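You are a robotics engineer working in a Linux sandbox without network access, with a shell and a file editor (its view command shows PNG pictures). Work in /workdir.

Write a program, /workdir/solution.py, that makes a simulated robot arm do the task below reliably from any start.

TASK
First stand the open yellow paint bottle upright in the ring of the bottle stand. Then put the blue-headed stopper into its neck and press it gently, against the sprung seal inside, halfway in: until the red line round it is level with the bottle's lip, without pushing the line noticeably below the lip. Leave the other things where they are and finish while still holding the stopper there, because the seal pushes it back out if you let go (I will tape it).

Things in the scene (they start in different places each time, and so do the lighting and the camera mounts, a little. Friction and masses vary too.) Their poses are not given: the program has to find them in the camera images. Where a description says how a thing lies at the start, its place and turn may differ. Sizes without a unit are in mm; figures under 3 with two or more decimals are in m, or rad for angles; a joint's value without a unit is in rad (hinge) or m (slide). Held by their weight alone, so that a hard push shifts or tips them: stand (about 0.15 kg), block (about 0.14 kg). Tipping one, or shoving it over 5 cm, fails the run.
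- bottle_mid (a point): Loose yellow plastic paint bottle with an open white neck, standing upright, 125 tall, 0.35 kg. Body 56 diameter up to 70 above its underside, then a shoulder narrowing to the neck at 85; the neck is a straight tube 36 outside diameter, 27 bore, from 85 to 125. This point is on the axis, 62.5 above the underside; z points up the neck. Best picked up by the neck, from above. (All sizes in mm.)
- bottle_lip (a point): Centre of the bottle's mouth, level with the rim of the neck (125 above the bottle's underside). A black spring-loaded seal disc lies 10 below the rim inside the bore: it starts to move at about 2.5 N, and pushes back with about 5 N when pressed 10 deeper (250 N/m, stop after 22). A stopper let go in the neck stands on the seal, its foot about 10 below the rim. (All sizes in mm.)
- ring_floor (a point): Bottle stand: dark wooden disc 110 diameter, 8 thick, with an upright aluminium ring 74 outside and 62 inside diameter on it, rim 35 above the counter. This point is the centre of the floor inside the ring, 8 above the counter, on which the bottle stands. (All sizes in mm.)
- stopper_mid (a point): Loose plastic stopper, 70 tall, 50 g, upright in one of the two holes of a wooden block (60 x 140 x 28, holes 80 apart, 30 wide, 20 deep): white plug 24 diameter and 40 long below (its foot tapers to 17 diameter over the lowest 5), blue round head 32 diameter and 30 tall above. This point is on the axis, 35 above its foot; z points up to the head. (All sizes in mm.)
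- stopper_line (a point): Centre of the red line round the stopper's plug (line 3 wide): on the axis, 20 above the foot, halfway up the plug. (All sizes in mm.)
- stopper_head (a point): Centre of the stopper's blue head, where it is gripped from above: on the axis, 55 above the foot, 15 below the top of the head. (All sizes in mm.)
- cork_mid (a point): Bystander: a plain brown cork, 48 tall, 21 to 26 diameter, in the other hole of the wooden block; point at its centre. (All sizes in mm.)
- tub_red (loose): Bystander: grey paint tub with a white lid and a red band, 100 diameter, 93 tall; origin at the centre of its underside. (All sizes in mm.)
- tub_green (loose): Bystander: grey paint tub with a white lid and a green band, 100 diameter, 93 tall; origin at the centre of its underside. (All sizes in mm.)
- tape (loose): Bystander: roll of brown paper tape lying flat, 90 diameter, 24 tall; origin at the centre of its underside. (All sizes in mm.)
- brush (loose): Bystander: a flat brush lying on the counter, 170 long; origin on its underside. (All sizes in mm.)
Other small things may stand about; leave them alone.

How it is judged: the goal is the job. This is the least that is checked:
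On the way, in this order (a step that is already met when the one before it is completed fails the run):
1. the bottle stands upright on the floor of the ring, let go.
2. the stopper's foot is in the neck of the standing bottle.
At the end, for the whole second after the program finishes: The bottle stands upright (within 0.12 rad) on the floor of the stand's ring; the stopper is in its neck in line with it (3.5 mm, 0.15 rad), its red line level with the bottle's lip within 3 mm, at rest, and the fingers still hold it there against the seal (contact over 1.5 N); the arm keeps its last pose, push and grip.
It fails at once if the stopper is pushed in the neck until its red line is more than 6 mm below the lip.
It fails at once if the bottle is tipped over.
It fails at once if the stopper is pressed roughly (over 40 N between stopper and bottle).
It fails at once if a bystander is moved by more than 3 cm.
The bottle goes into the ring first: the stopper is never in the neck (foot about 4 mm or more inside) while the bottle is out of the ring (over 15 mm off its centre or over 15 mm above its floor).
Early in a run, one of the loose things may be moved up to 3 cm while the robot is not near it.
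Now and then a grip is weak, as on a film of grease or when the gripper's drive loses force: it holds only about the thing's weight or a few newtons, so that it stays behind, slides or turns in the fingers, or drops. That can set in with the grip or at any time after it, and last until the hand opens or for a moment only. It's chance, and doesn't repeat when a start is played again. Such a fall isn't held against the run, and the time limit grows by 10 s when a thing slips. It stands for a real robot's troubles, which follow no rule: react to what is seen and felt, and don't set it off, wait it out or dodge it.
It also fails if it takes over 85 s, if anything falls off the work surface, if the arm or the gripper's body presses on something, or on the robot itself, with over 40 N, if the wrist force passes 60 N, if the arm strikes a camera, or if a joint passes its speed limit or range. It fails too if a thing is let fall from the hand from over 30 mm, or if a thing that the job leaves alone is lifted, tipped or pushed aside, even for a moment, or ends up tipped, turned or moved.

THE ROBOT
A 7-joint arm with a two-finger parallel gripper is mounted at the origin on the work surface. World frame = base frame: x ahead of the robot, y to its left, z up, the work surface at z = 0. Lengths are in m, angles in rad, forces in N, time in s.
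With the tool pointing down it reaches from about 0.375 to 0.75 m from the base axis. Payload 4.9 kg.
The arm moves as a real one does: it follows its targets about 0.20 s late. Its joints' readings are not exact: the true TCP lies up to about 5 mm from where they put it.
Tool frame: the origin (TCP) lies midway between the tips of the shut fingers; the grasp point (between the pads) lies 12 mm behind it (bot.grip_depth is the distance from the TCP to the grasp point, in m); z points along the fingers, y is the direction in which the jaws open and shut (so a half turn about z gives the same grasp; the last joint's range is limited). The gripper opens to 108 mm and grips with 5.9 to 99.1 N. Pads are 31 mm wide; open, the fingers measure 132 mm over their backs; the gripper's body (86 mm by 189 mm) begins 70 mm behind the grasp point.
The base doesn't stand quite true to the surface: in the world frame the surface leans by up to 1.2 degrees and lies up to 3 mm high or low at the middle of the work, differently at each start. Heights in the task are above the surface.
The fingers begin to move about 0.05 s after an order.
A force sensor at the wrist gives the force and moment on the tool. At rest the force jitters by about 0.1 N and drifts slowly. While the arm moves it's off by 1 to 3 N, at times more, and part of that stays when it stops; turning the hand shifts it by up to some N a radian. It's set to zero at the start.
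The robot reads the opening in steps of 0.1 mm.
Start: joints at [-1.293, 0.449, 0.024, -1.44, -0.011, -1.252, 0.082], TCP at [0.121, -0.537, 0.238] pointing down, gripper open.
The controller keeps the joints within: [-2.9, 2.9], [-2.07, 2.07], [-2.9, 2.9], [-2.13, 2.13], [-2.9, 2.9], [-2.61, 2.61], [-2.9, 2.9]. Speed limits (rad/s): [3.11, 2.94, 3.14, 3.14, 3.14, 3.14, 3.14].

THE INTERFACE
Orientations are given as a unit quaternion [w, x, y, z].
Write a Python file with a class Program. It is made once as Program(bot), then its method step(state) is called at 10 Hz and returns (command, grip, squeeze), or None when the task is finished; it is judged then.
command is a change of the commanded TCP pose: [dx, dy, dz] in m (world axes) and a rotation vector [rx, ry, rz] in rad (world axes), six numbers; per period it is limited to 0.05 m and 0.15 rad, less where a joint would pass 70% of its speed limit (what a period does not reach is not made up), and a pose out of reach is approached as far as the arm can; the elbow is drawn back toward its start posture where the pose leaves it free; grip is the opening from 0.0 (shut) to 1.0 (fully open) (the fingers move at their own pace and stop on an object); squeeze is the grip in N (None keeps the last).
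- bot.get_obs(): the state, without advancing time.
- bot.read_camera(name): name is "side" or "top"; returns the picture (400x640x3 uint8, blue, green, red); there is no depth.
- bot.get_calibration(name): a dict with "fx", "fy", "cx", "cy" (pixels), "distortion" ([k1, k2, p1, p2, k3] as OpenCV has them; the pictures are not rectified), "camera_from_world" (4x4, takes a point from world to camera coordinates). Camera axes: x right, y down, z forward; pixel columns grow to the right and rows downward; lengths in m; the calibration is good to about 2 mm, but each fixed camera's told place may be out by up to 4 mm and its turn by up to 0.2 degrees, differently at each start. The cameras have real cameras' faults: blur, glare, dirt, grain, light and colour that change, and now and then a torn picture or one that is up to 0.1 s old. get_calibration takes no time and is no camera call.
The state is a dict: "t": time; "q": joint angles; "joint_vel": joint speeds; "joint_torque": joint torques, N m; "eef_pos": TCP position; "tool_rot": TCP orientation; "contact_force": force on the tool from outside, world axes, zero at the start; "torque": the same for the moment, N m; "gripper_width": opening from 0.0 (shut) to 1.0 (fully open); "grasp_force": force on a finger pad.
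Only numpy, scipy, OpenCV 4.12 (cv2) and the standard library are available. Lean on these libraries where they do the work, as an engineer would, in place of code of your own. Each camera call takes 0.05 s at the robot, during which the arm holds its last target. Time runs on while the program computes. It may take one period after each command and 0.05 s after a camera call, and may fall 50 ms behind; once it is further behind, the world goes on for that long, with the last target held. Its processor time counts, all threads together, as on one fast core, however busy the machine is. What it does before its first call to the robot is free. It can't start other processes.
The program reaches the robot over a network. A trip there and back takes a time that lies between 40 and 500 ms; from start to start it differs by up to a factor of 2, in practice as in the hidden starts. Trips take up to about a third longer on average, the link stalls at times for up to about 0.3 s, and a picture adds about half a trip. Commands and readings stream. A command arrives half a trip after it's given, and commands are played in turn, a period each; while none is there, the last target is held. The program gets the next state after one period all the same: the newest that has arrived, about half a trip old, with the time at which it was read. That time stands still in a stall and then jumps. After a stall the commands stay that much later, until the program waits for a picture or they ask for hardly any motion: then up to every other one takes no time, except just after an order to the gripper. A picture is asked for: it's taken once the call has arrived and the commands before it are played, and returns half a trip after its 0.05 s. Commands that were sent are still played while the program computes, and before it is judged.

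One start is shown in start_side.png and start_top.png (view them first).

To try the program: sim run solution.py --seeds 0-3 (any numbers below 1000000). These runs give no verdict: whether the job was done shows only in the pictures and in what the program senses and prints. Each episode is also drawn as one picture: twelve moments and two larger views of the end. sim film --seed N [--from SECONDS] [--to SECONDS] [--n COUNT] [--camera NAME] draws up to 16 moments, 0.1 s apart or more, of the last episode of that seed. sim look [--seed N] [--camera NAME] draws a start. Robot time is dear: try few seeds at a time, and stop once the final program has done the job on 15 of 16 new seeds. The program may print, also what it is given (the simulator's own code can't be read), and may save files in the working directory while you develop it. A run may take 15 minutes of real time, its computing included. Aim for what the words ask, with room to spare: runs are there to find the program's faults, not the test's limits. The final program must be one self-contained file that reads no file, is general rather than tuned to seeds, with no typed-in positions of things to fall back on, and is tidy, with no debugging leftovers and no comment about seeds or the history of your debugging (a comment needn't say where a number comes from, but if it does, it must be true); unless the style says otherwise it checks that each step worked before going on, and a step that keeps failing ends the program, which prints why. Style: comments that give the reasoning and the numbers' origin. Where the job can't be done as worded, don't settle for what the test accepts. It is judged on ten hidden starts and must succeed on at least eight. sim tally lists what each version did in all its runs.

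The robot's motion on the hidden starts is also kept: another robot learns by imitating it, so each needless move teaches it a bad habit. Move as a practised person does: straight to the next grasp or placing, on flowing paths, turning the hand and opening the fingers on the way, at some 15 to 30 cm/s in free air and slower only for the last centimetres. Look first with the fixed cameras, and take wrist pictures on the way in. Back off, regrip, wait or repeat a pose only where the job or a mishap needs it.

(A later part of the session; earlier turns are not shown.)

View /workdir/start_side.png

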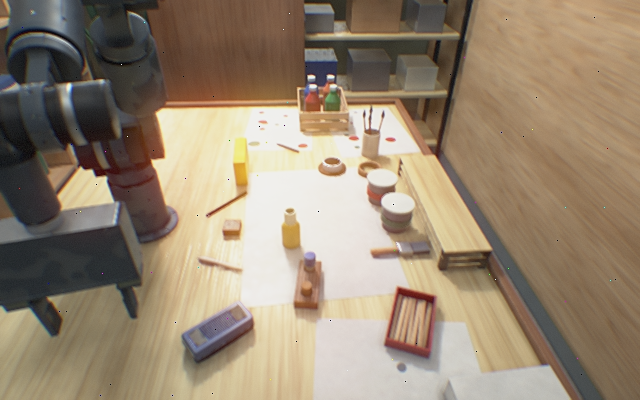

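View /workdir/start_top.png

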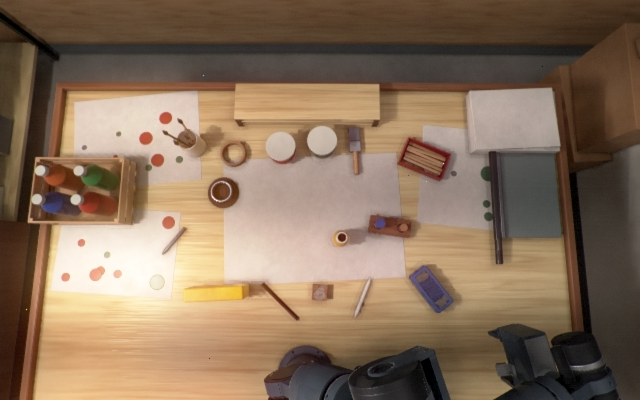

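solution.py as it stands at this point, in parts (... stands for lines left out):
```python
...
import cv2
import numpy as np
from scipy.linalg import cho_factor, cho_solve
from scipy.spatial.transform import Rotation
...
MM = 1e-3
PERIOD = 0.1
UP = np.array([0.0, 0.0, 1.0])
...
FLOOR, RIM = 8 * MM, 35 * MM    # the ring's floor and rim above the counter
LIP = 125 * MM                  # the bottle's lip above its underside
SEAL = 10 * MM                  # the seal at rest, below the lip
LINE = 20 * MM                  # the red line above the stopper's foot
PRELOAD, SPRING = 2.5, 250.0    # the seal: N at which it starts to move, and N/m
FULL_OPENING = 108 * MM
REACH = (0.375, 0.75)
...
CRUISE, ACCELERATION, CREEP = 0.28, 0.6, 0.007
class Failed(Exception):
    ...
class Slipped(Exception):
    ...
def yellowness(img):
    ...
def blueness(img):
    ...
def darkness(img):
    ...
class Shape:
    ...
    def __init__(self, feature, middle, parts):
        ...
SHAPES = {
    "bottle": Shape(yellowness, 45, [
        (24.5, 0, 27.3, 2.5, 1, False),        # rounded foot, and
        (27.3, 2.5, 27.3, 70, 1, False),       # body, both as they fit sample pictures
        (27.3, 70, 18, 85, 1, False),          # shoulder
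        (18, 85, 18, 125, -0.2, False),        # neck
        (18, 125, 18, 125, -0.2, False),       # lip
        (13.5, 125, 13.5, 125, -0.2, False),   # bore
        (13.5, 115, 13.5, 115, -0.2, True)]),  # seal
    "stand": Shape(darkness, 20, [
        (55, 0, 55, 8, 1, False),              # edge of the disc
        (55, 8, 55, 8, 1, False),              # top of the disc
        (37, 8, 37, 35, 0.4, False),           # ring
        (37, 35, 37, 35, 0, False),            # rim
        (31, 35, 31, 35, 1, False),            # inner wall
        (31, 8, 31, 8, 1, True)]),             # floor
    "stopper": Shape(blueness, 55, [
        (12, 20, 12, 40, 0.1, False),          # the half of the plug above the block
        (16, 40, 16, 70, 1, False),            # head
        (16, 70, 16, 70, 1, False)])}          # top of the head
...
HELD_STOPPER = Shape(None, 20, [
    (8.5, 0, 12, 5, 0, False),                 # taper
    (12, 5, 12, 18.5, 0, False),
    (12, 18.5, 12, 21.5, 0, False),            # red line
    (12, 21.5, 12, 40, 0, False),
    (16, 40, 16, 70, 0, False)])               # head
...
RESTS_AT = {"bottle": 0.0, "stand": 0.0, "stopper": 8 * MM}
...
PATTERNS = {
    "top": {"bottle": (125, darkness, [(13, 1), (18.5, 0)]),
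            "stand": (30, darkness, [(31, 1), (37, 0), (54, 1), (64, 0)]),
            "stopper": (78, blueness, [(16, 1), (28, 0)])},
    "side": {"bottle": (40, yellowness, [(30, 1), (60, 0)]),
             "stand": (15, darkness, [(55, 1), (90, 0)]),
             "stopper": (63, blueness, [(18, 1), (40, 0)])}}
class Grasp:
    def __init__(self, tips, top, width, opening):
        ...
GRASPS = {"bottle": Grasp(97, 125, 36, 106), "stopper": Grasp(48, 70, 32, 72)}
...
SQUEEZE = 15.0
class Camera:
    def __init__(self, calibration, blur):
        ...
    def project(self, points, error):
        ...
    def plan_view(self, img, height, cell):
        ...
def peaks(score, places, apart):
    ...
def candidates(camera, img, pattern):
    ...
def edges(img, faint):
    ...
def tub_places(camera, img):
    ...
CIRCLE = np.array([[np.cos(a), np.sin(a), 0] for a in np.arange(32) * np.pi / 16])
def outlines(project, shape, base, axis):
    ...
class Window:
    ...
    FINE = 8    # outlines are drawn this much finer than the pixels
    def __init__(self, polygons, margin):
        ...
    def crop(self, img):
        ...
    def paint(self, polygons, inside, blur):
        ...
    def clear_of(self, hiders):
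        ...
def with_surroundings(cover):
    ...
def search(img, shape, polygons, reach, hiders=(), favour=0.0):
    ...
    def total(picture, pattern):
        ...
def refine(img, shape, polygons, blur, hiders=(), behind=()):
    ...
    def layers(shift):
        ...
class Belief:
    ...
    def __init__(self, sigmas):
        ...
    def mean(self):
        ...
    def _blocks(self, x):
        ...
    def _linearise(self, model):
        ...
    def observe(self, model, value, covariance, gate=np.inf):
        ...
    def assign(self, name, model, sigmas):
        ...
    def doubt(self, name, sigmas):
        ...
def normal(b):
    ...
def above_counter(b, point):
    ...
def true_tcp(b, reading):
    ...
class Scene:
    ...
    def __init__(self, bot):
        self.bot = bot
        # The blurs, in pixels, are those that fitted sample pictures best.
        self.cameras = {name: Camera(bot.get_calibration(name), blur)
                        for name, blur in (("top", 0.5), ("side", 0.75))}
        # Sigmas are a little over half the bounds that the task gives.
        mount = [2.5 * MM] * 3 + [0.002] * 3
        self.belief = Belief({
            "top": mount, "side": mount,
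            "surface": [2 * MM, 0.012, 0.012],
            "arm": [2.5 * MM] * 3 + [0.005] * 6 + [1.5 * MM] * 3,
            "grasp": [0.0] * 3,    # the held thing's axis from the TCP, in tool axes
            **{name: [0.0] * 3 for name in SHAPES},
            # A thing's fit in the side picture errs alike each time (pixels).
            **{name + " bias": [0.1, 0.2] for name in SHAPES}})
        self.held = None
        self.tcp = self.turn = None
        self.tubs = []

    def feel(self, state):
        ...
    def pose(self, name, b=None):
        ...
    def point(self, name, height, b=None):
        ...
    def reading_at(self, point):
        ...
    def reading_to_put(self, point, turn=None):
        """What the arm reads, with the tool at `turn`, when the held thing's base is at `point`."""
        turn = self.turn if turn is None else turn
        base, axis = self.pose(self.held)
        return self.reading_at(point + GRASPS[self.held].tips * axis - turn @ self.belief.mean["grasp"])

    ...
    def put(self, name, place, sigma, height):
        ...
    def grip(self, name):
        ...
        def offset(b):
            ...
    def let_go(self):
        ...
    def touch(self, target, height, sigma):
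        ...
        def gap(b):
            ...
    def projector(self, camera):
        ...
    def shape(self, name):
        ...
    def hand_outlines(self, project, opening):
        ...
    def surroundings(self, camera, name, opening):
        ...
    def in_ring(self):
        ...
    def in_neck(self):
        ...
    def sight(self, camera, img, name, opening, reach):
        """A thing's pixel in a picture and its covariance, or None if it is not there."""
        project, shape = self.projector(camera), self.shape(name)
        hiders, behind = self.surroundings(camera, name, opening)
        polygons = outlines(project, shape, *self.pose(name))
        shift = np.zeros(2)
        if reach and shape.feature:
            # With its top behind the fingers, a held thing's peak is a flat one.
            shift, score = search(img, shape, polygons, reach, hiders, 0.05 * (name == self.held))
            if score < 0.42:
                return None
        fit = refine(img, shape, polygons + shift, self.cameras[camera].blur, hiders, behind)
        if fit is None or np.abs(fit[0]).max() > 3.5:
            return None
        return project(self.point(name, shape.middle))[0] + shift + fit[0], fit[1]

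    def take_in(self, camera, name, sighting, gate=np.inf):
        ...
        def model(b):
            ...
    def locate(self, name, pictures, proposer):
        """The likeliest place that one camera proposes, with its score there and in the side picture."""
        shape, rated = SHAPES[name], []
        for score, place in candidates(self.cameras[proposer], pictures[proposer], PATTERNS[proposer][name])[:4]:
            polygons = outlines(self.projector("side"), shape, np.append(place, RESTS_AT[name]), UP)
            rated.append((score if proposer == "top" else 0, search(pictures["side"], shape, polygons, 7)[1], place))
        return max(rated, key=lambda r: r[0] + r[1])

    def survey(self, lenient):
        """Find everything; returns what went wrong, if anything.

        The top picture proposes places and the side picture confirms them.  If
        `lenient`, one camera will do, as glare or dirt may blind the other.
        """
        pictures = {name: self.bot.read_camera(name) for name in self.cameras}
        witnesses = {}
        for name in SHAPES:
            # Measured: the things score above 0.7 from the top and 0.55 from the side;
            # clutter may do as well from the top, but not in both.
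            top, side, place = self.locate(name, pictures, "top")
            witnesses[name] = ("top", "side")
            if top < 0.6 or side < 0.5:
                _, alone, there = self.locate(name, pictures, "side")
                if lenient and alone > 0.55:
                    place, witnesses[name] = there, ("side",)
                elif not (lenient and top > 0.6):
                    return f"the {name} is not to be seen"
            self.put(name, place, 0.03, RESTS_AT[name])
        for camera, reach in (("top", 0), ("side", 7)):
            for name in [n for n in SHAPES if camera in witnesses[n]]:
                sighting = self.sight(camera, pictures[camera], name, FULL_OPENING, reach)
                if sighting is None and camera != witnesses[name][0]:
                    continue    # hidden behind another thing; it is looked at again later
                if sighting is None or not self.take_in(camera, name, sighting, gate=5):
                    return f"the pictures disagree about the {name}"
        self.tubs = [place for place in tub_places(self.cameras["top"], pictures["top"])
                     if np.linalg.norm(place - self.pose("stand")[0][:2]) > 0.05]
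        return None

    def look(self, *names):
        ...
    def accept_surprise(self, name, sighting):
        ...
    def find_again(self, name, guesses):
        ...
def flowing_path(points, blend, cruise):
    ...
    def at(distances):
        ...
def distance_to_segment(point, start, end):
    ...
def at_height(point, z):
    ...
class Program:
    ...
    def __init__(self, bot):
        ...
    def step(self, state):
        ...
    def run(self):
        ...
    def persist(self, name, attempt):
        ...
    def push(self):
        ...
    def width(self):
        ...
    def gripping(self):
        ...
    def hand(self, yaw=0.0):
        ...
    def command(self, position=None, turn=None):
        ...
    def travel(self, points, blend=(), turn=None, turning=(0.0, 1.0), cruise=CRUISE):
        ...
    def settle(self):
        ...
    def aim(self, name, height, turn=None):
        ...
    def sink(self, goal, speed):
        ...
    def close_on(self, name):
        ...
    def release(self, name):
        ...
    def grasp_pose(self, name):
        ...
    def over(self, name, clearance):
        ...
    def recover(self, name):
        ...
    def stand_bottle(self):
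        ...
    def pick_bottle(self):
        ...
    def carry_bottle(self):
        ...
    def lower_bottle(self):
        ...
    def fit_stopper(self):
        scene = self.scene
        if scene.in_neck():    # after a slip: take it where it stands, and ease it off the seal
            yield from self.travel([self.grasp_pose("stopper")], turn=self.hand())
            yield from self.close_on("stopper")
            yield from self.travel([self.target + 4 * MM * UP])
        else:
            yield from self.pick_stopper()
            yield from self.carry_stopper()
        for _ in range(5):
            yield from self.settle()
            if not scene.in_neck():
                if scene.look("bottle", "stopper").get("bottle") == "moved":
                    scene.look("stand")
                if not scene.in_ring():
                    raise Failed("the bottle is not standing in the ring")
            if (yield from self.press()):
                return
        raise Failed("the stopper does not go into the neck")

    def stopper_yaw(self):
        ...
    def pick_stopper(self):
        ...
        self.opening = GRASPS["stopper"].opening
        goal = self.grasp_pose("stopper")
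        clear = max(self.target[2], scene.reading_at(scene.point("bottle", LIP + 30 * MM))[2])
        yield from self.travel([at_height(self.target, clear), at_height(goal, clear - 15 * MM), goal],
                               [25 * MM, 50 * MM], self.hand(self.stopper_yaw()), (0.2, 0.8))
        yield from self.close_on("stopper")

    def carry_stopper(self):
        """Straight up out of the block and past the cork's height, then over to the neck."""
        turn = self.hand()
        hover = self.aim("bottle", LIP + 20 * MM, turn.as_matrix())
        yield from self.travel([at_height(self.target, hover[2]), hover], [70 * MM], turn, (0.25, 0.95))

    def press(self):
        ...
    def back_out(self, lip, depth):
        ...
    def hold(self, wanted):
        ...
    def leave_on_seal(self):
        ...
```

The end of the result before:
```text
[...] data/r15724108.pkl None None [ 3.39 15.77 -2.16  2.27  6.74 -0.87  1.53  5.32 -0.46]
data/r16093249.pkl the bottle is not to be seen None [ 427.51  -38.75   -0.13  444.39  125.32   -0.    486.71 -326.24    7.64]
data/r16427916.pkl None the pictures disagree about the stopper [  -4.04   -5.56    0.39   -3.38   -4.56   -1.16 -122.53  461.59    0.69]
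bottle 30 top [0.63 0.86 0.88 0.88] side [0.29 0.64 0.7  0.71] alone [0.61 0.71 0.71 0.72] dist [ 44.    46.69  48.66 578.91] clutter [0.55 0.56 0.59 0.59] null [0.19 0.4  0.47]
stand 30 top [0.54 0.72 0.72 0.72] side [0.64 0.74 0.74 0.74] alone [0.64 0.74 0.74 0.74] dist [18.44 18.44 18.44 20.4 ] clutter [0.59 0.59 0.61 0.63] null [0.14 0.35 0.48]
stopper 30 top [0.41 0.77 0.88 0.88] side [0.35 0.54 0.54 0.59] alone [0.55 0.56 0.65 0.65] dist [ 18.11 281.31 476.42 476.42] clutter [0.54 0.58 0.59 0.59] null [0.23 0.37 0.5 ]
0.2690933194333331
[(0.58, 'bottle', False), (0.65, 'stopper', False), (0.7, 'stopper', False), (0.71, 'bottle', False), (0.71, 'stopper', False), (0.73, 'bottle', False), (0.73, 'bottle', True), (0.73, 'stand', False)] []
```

```bash
cd /workdir; python3 - <<'E'
exec(open('ed.py').read())
rep("""            # Measured: the things score above 0.7 from the top and 0.55 from the side;
            # clutter may do as well from the top, but not in both.""","""            # Measured: the things score above 0.7 from the top and 0.5 from the side.
            # Clutter may do as well in one picture (up to 0.63 from the side), not in both.""")
rep("alone > 0.55:","alone > 0.64:")
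rep("lenient and top > 0.6)","lenient and top > 0.7 and side > 0.35)")
rep("if score < 0.42:","if score < 0.5:    # bare counter scores up to this")
rep("""        shape, rated = SHAPES[name], []
        for score, place in candidates(self.cameras[proposer], pictures[proposer], PATTERNS[proposer][name])[:4]:
            polygons = outlines(self.projector("side"), shape, np.append(place, RESTS_AT[name]), UP)
            rated.append((score if proposer == "top" else 0, search(pictures["side"], shape, polygons, 7)[1], place))
""","""        shape, rated = SHAPES[name], []
        proposals = candidates(self.cameras[proposer], pictures[proposer], PATTERNS[proposer][name])
        for score, place in proposals[:4]:
            polygons = outlines(self.projector("side"), shape, np.append(place, RESTS_AT[name]), UP)
            side = search(pictures["side"], shape, polygons, 7)[1]
            rated.append((score if proposer == "top" else 0, side, place))
""")
rep('"""The likeliest place that one camera proposes, with its score there and in the side picture."""','"""The likeliest place that one camera proposes, as (top score, side score, place)."""')
rep("""        base, axis = self.pose(self.held)
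        return self.reading_at""","""        axis = self.pose(self.held)[1]
        return self.reading_at""")
rep("# Sigmas are a little over half the bounds that the task gives.","# Sigmas are about half the bounds that the task gives; the rest are estimates.")
save()
E
awk 'length>112' solution.py; rm -f verbose; sim run solution.py --seeds 106,11,200-205 | grep -v drawn
```

```text
seed 106: ran (27.64 s, 0.46 s of it while the program computed)
  peaks (forces smoothed over 0.04 s; joint_speed as a share of its limit): {'wrist_N': 16.09, 'joint_speed': 0.21}
  printed:
    Done: holding the stopper with its line at the lip, at 4.7 N.
seed 11: ran (27.92 s, 0.51 s of it while the program computed)
  peaks (forces smoothed over 0.04 s; joint_speed as a share of its limit): {'wrist_N': 15.41, 'joint_speed': 0.2}
  printed:
    Done: holding the stopper with its line at the lip, at 5.0 N.
seed 200: ran (28.71 s, 0.33 s of it while the program computed)
  peaks (forces smoothed over 0.04 s; joint_speed as a share of its limit): {'wrist_N': 14.95, 'joint_speed': 0.18}
  printed:
    Done: holding the stopper with its line at the lip, at 5.1 N.
seed 201: ran (27.88 s, 0.33 s of it while the program computed)
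  peaks (forces smoothed over 0.04 s; joint_speed as a share of its limit): {'wrist_N': 17.1, 'joint_speed': 0.18}
  printed:
    Done: holding the stopper with its line at the lip, at 5.2 N.
seed 202: ran (27.43 s, 0.28 s of it while the program computed)
  peaks (forces smoothed over 0.04 s; joint_speed as a share of its limit): {'wrist_N': 11.6, 'joint_speed': 0.21}
  printed:
    Done: holding the stopper with its line at the lip, at 5.1 N.
seed 203: ran (25.09 s, 0.41 s of it while the program computed)
  peaks (forces smoothed over 0.04 s; joint_speed as a share of its limit): {'wrist_N': 12.27, 'joint_speed': 0.19}
  printed:
    Done: holding the stopper with its line at the lip, at 4.8 N.
seed 204: ran (26.18 s, 0.29 s of it while the program computed)
  peaks (forces smoothed over 0.04 s; joint_speed as a share of its limit): {'wrist_N': 24.71, 'joint_speed': 0.2}
  printed:
    Done: holding the stopper with its line at the lip, at 4.8 N.
seed 205: ran (26.77 s, 0.27 s of it while the program computed)
  peaks (forces smoothed over 0.04 s; joint_speed as a share of its limit): {'wrist_N': 13.63, 'joint_speed': 0.19}
  printed:
    Done: holding the stopper with its line at the lip, at 4.9 N.
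8 run
```

```bash
cd /workdir; sim run solution.py --seeds 206-215 | grep -v drawn; python3 - <<'E'
import cv2,numpy as np,glob,os
o=[];w=[]
for s in range(200,216):
    full=cv2.imread(max(glob.glob(f'pics/film_*_{s}.png'),key=os.path.getmtime));im=full[675:,600:]
    b,g,r=cv2.split(np.log(im.astype(np.float32)+30));y=cv2.blur(1.5*g-.5*r-1.15*b,(15,15));y[:,:232]=-9;y[:,360:]=-9;y[:160]=-9;y[330:]=-9
    v,u=np.unravel_index(y.argmax(),y.shape);o.append(cv2.resize(im[v-45:v+25,u-27:u+27],None,fx=5,fy=5,interpolation=cv2.INTER_CUBIC))
    a=full[60:210,80:240];e=full[450+60:450+210,900+80:900+240]
    d=np.clip(cv2.absdiff(a,e).astype(int)*3,0,255).astype(np.uint8);w.append(np.hstack([a,e,d]))
cv2.imwrite('pics/z1.png',np.vstack([np.hstack(o[i:i+4]) for i in range(0,16,4)]))
cv2.imwrite('pics/z2.png',cv2.resize(np.vstack([np.hstack(w[i:i+2]) for i in range(0,16,2)]),None,fx=1.5,fy=1.5))
E
```

View /workdir/pics/z1.png

View /workdir/pics/z2.png

```text
seed 206: ran (26.72 s, 0.33 s of it while the program computed)
  peaks (forces smoothed over 0.04 s; joint_speed as a share of its limit): {'wrist_N': 13.67, 'joint_speed': 0.16}
  printed:
    Done: holding the stopper with its line at the lip, at 5.0 N.
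seed 207: ran (26.76 s, 0.3 s of it while the program computed)
  peaks (forces smoothed over 0.04 s; joint_speed as a share of its limit): {'wrist_N': 9.83, 'joint_speed': 0.18}
  printed:
    The bottle slipped; taking it again.
    Done: holding the stopper with its line at the lip, at 4.9 N.
seed 208: ran (32.14 s, 0.25 s of it while the program computed)
  peaks (forces smoothed over 0.04 s; joint_speed as a share of its limit): {'wrist_N': 18.23, 'joint_speed': 0.19}
  printed:
    The bottle slipped; taking it again.
    Done: holding the stopper with its line at the lip, at 4.8 N.
seed 209: ran (26.74 s, 0.31 s of it while the program computed)
  peaks (forces smoothed over 0.04 s; joint_speed as a share of its limit): {'wrist_N': 23.9, 'joint_speed': 0.19}
  printed:
    Done: holding the stopper with its line at the lip, at 5.0 N.
seed 210: ran (24.41 s, 0.35 s of it while the program computed)
  peaks (forces smoothed over 0.04 s; joint_speed as a share of its limit): {'wrist_N': 12.88, 'joint_speed': 0.17}
  printed:
    Done: holding the stopper with its line at the lip, at 5.7 N.
seed 211: ran (28.35 s, 0.23 s of it while the program computed)
  peaks (forces smoothed over 0.04 s; joint_speed as a share of its limit): {'wrist_N': 30.07, 'joint_speed': 0.23}
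  printed:
    Done: holding the stopper with its line at the lip, at 4.6 N.
seed 212: ran (27.48 s, 0.38 s of it while the program computed)
  peaks (forces smoothed over 0.04 s; joint_speed as a share of its limit): {'wrist_N': 26.18, 'joint_speed': 0.21}
  printed:
    Done: holding the stopper with its line at the lip, at 5.3 N.
seed 213: ran (26.27 s, 0.39 s of it while the program computed)
  peaks (forces smoothed over 0.04 s; joint_speed as a share of its limit): {'wrist_N': 14.09, 'joint_speed': 0.17}
  printed:
    Done: holding the stopper with its line at the lip, at 4.7 N.
seed 214: ran (26.77 s, 0.23 s of it while the program computed)
  peaks (forces smoothed over 0.04 s; joint_speed as a share of its limit): {'wrist_N': 10.81, 'joint_speed': 0.19}
  printed:
    Done: holding the stopper with its line at the lip, at 5.4 N.
seed 215: ran (24.77 s, 0.41 s of it while the program computed)
  peaks (forces smoothed over 0.04 s; joint_speed as a share of its limit): {'wrist_N': 18.76, 'joint_speed': 0.17}
  printed:
    Done: holding the stopper with its line at the lip, at 4.6 N.
10 run
```

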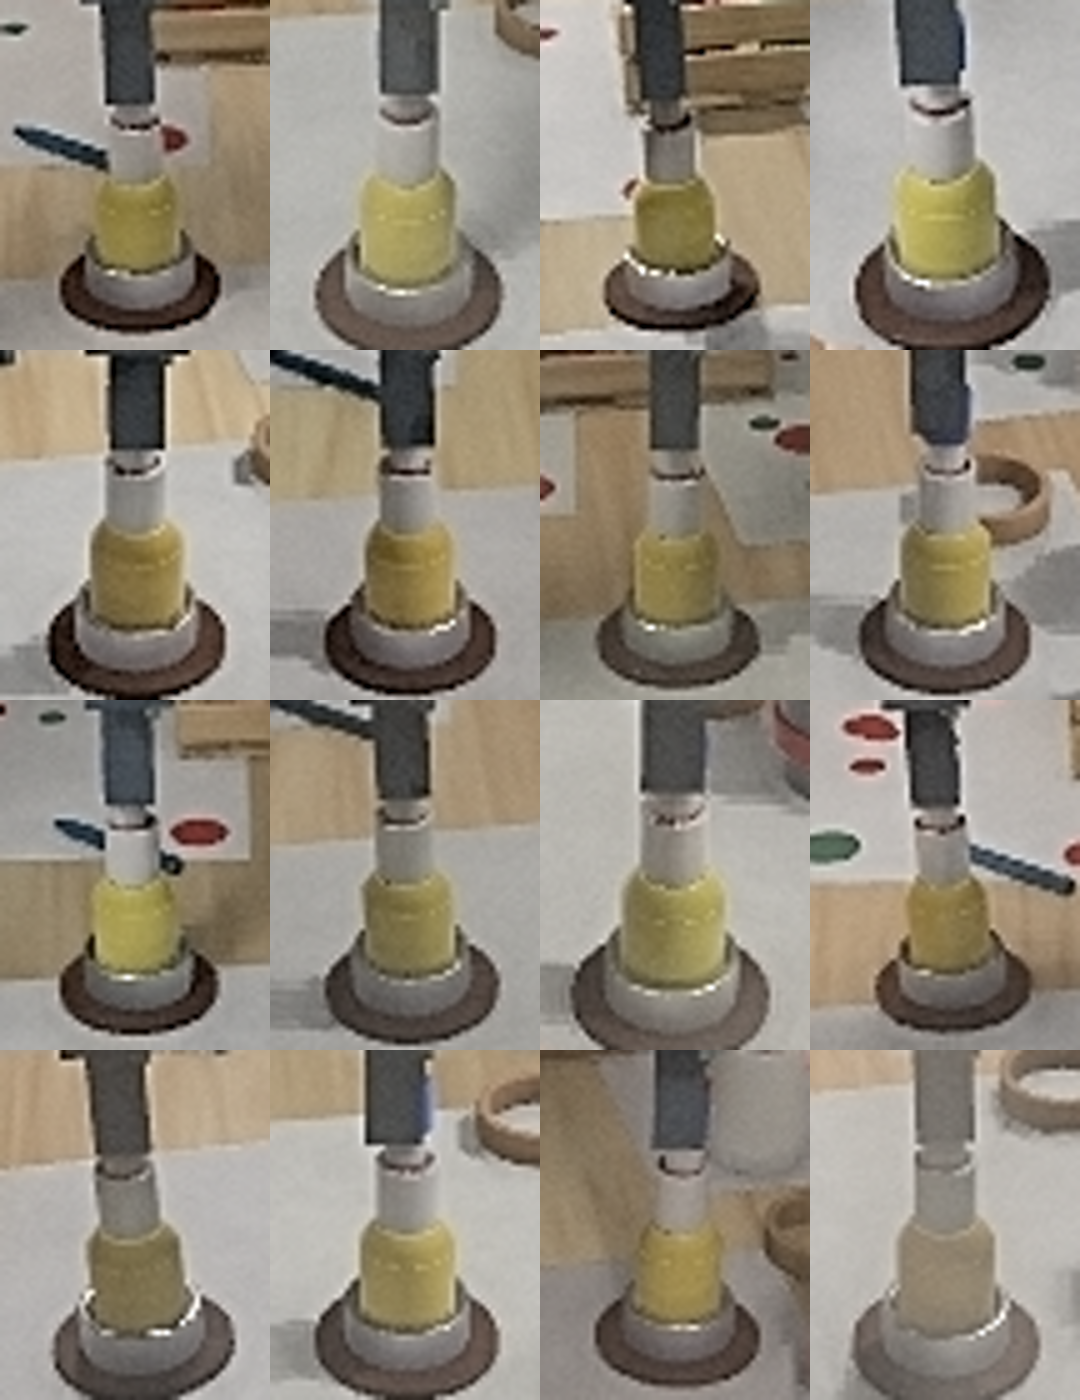

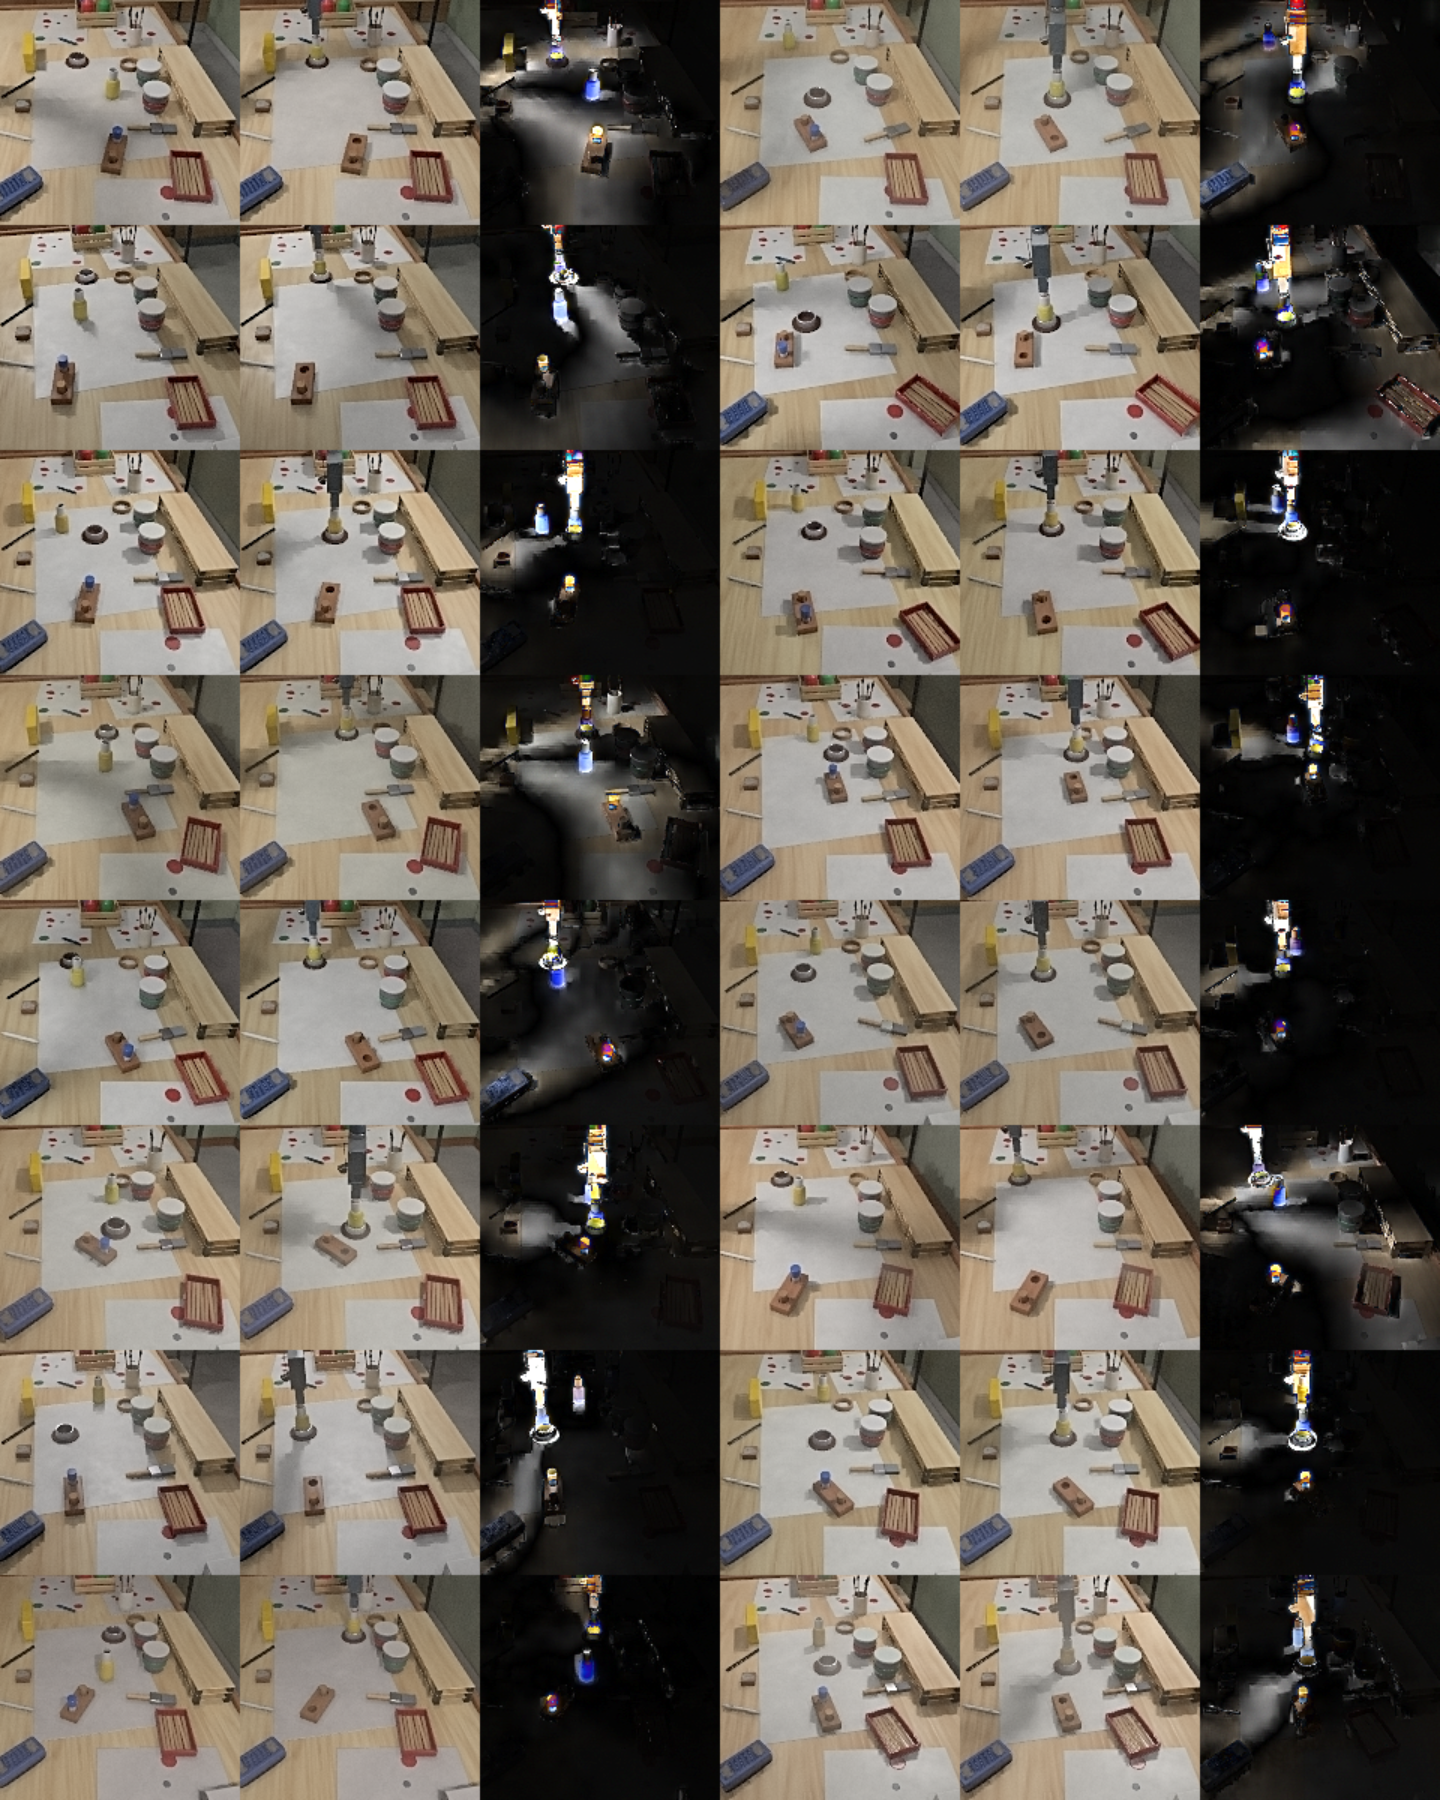

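```bash
cd /workdir; for s in 207 208; do sim film --seed $s --from 5 --to 12.5 --n 16 --camera side; done; python3 - <<'E'
import cv2,numpy as np,glob,os
R=[]
for s,u in((207,145),(208,118)):
    im=cv2.imread(max(glob.glob(f'pics/part_*_{s}.png'),key=os.path.getmtime));t=[]
    for k in range(16):
        x,y=k%4*300+u,k//4*225+95
        t.append(cv2.resize(im[y-35:y+35,x-25:x+25],None,fx=4,fy=4,interpolation=cv2.INTER_CUBIC))
    R+=[np.hstack(t[:8]),np.hstack(t[8:])]
cv2.imwrite('pics/z1.png',np.vstack(R))
E
sim tally | tail -25; grep -nE "print\(|open\(|seed" solution.py; wc -l solution.py
```

View /workdir/pics/z1.png

```text
picture: /workdir/pics/part_8_207.png
picture: /workdir/pics/part_9_208.png
version 1, probe.py: 8 runs, on seeds 0-7; peak wrist force 0 N, highest fall 0 mm, largest shift of a thing to be left alone 0 mm
version 2, explore.py: 3 runs, on seeds 0-2; peak wrist force 65 N, highest fall 0 mm, largest shift of a thing to be left alone 0 mm
version 3, dev.py: 10 runs, on seeds 0-5; peak wrist force 62 N, highest fall 0 mm, largest shift of a thing to be left alone 0 mm
version 4, dev.py: 6 runs, on seeds 1,4,6-9; peak wrist force 30 N, highest fall 0 mm, largest shift of a thing to be left alone 2 mm
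version 5, dev.py: 8 runs, on seeds 1,9-15; peak wrist force 22 N, highest fall 0 mm, largest shift of a thing to be left alone 9 mm
version 6, inj.py: 6 runs, on seeds 16-21; peak wrist force 19 N, highest fall 47 mm, largest shift of a thing to be left alone 4 mm
version 7, inj.py: 1 runs, on seeds 21; peak wrist force 5 N, highest fall 30 mm, largest shift of a thing to be left alone 0 mm
version 8, solution.py: 8 runs, on seeds 100-107; peak wrist force 32 N, highest fall 8 mm, largest shift of a thing to be left alone 4 mm
version 9, dev.py: 1 runs, on seeds 106; peak wrist force 1 N, highest fall 7 mm, largest shift of a thing to be left alone 0 mm
version 10, solution.py as it stands: 18 runs, on seeds 11,106,200-215; peak wrist force 30 N, highest fall 0 mm, largest shift of a thing to be left alone 0 mm
759:            print(f"Stopped: {reason}.")
782:        print(f"Done: holding the stopper with its line at the lip, at {self.push - self.zero:.1f} N.")
789:                print(f"The {name} slipped; taking it again.")
873:            print(f"The grip on the {name} is weak; closing again.")
994:            print("The bottle met the ring; looking again.")
1096:        print("The stopper met the lip; looking again.")
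1125 solution.py
```

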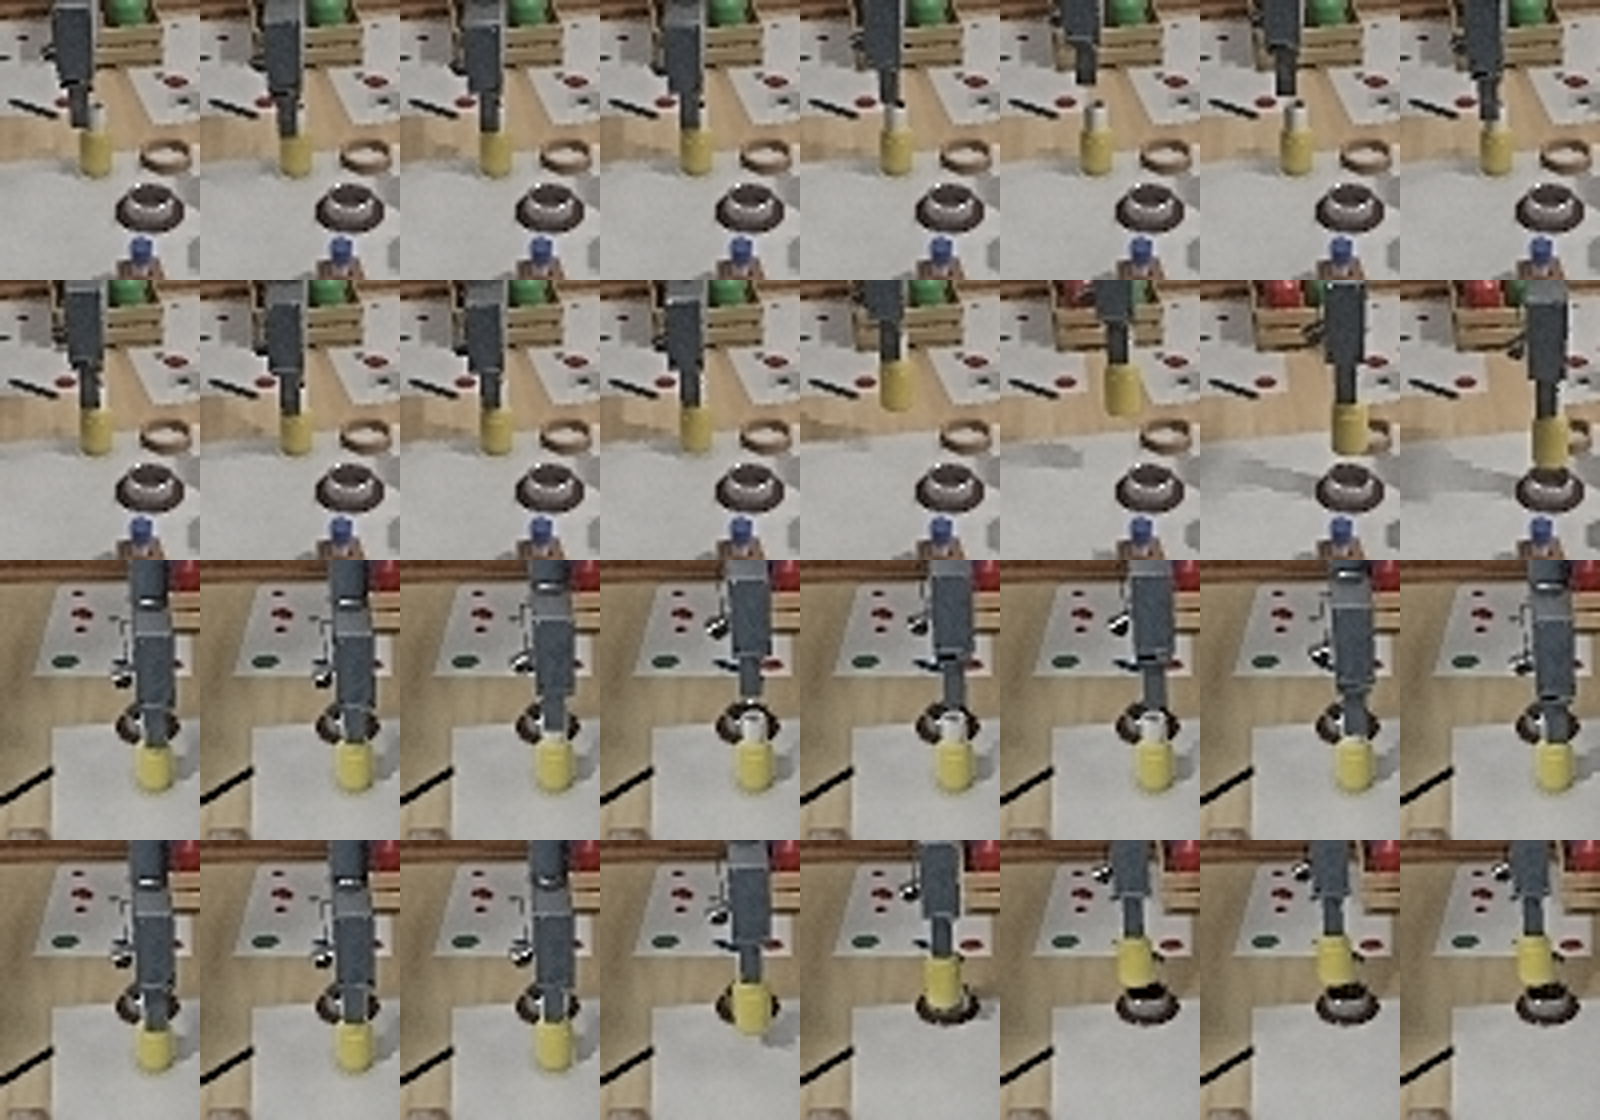

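```bash
cd /workdir; python3 - <<'E'
import cv2,numpy as np,glob,os,pickle
w=[]
for f in sorted(glob.glob('pics/film_35_*.png'))+sorted(glob.glob('pics/film_50_*.png')):
    full=cv2.imread(f);a=full[60:210,80:240];e=full[510:660,980:1140]
    hp=lambda i:(lambda g:g-cv2.GaussianBlur(g,(0,0),2))(np.log(i.astype(np.float32).mean(2)+20))
    d=np.dstack([np.uint8(np.clip(np.abs(hp(a)-hp(e))*900,0,255))]*3);t=np.hstack([a,e,d]);cv2.putText(t,f[10:-4],(2,12),0,.4,(0,0,255));w.append(t)
cv2.imwrite('pics/z2.png',cv2.resize(np.vstack([np.hstack(w[i:i+2]) for i in range(0,16,2)]),None,fx=1.6,fy=1.6))
np.set_printoptions(suppress=True,precision=1,linewidth=200)
for f in sorted(glob.glob('data/r16[0-4]*.pkl')):
    L=pickle.load(open(f,'rb'))['log'];k=[i for i,l in enumerate(L) if 'carry_stopper' in l[3]]
    if k:
        F=np.array([l[0]['contact_force'] for l in L[k[0]-6:k[0]+6]]);print(f,np.abs(F-F[0]).max(0),[round(l[0]['gripper_width']*108) for l in L[k[0]-5:k[0]+3]])
E
```

View /workdir/pics/z2.png

```text
data/r16092286.pkl [ 0.3  0.8 11.4] [70, 60, 47, 35, 33, 33, 33, 33]
data/r16092296.pkl [1.  1.  8.4] [72, 68, 58, 54, 32, 32, 32, 32]
data/r16093180.pkl [ 1.4  0.6 10. ] [72, 68, 57, 42, 33, 33, 33, 33]
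data/r16093249.pkl [ 1.2  1.6 10. ] [72, 67, 54, 40, 32, 32, 32, 32]
data/r16123466.pkl [ 1.1  1.8 10.8] [72, 69, 58, 45, 32, 32, 32, 32]
data/r16125826.pkl [0.5 0.7 4.2] [72, 70, 60, 47, 34, 33, 32, 32]
data/r16127101.pkl [1.8 1.7 6.9] [72, 67, 54, 42, 32, 32, 32, 32]
data/r16127136.pkl [1.2 2.1 7.9] [70, 60, 47, 36, 32, 32, 32, 32]
data/r16339001.pkl [1.2 0.8 5.5] [72, 70, 57, 45, 32, 32, 32, 32]
data/r16339014.pkl [ 1.   2.2 15.7] [71, 61, 48, 36, 32, 32, 32, 32]
data/r16383033.pkl [1.1 0.5 6.6] [71, 60, 50, 35, 33, 33, 33, 33]
data/r16383087.pkl [0.5 1.4 7.1] [72, 68, 56, 42, 32, 32, 32, 32]
data/r16427875.pkl [1.4 1.9 9.6] [72, 68, 58, 44, 32, 32, 32, 32]
```

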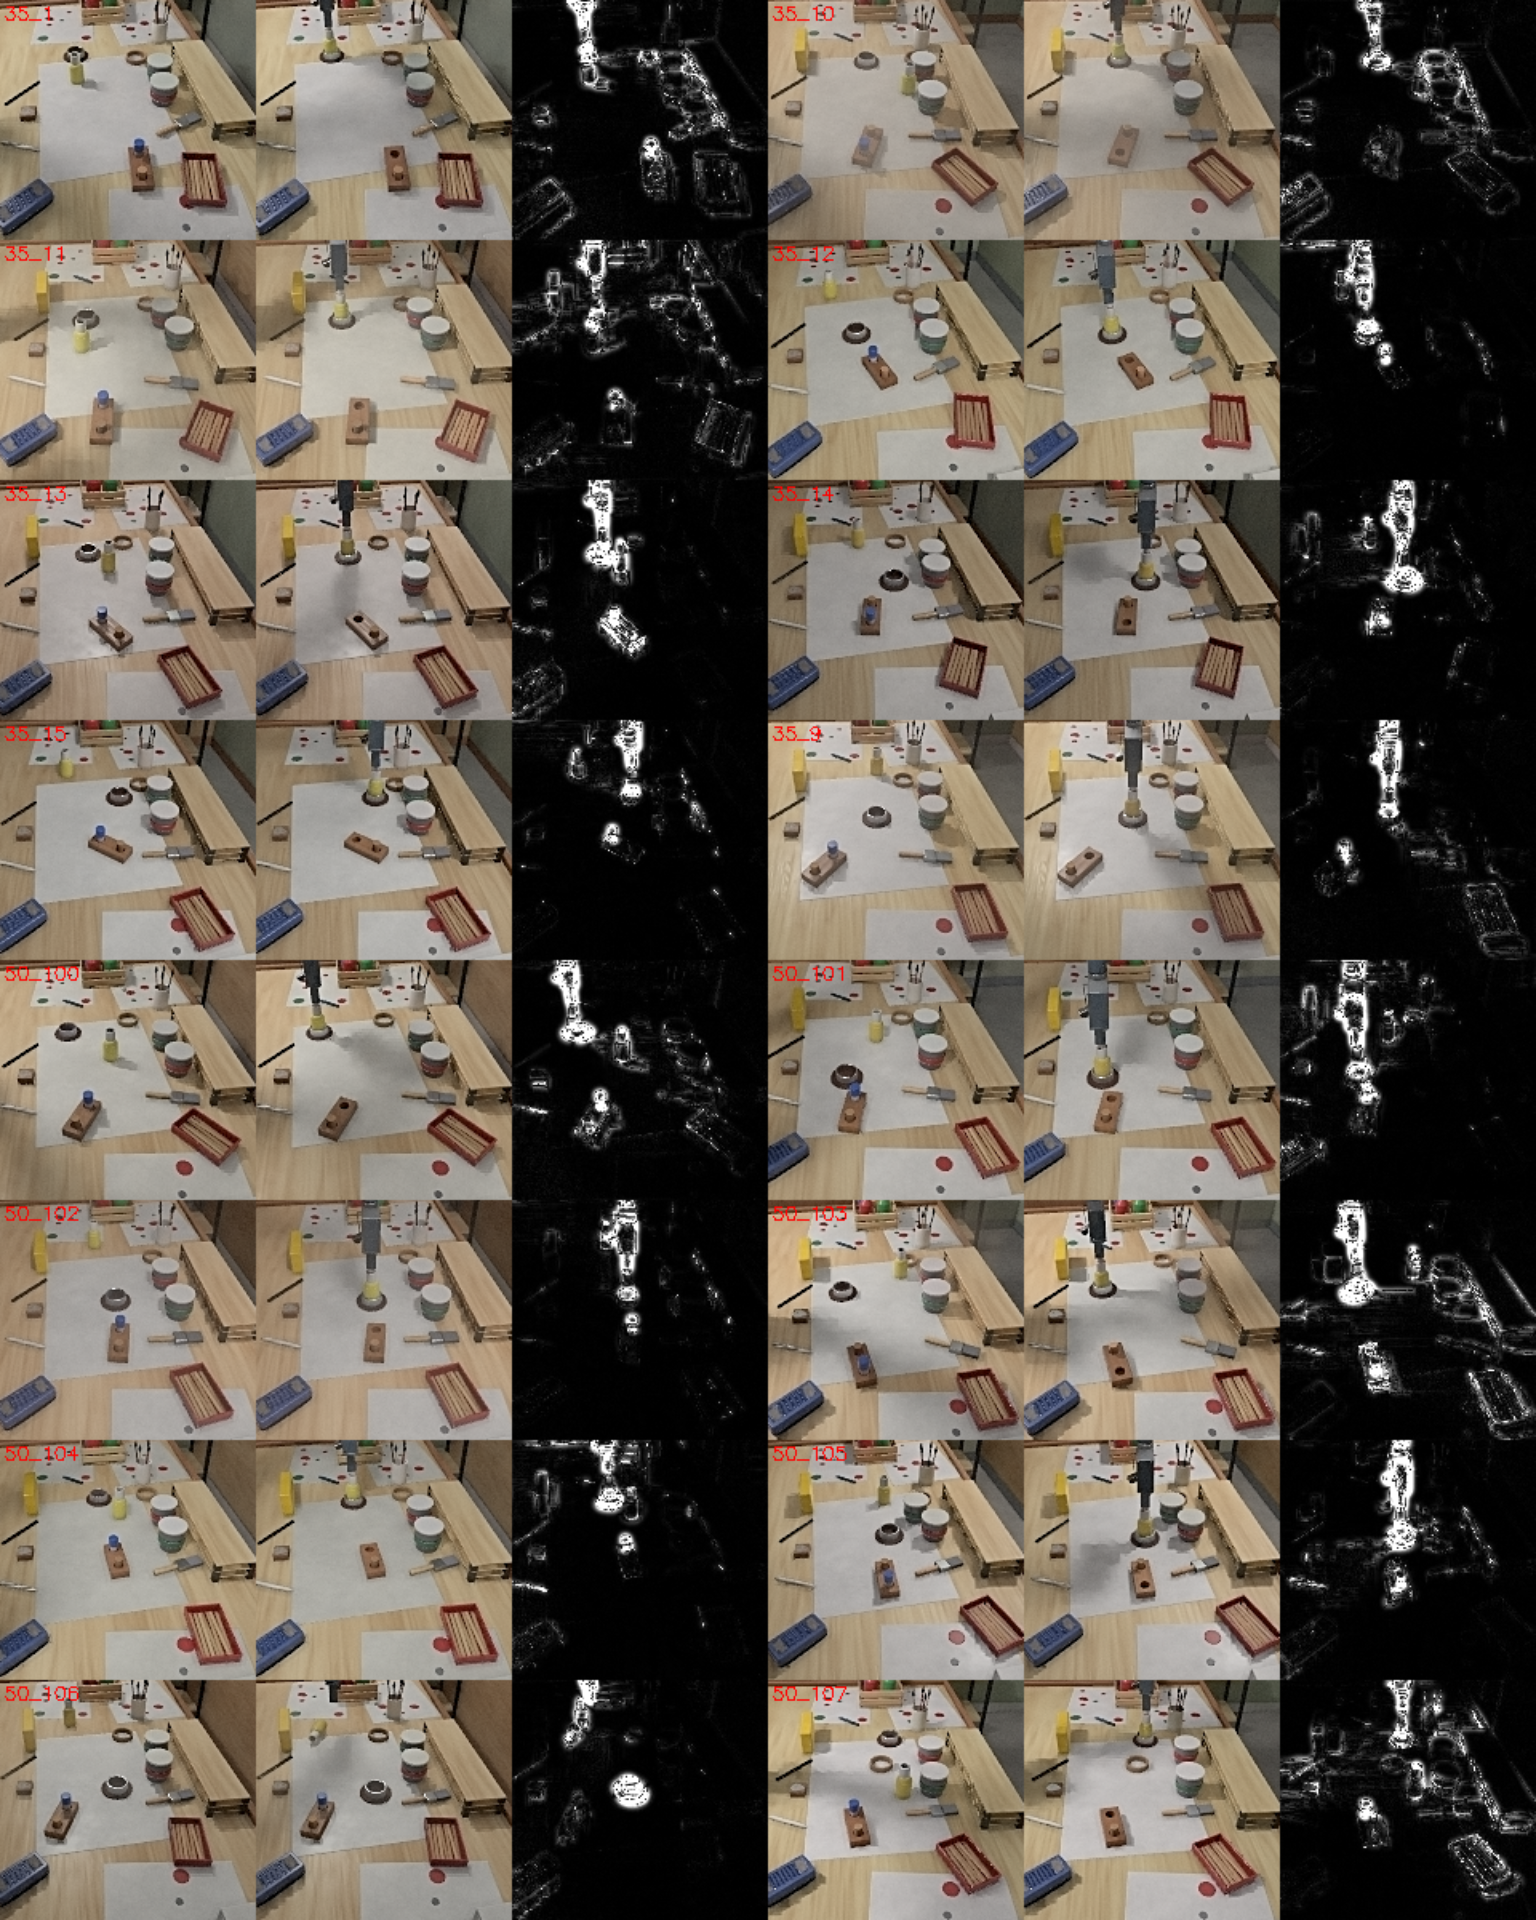

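```bash
cd /workdir && sim tally; python3 -m py_compile solution.py && echo compiled; grep -n "^import\|^from\|open(\|seed\|np.load\|imread\|imwrite" solution.py
```

```text
version 1, probe.py: 8 runs, on seeds 0-7; peak wrist force 0 N, highest fall 0 mm, largest shift of a thing to be left alone 0 mm
version 2, explore.py: 3 runs, on seeds 0-2; peak wrist force 65 N, highest fall 0 mm, largest shift of a thing to be left alone 0 mm
version 3, dev.py: 10 runs, on seeds 0-5; peak wrist force 62 N, highest fall 0 mm, largest shift of a thing to be left alone 0 mm
version 4, dev.py: 6 runs, on seeds 1,4,6-9; peak wrist force 30 N, highest fall 0 mm, largest shift of a thing to be left alone 2 mm
version 5, dev.py: 8 runs, on seeds 1,9-15; peak wrist force 22 N, highest fall 0 mm, largest shift of a thing to be left alone 9 mm
version 6, inj.py: 6 runs, on seeds 16-21; peak wrist force 19 N, highest fall 47 mm, largest shift of a thing to be left alone 4 mm
version 7, inj.py: 1 runs, on seeds 21; peak wrist force 5 N, highest fall 30 mm, largest shift of a thing to be left alone 0 mm
version 8, solution.py: 8 runs, on seeds 100-107; peak wrist force 32 N, highest fall 8 mm, largest shift of a thing to be left alone 4 mm
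version 9, dev.py: 1 runs, on seeds 106; peak wrist force 1 N, highest fall 7 mm, largest shift of a thing to be left alone 0 mm
version 10, solution.py as it stands: 18 runs, on seeds 11,106,200-215; peak wrist force 30 N, highest fall 0 mm, largest shift of a thing to be left alone 0 mm
compiled
14:import cv2
15:import numpy as np
16:from scipy.linalg import cho_factor, cho_solve
17:from scipy.spatial.transform import Rotation
```

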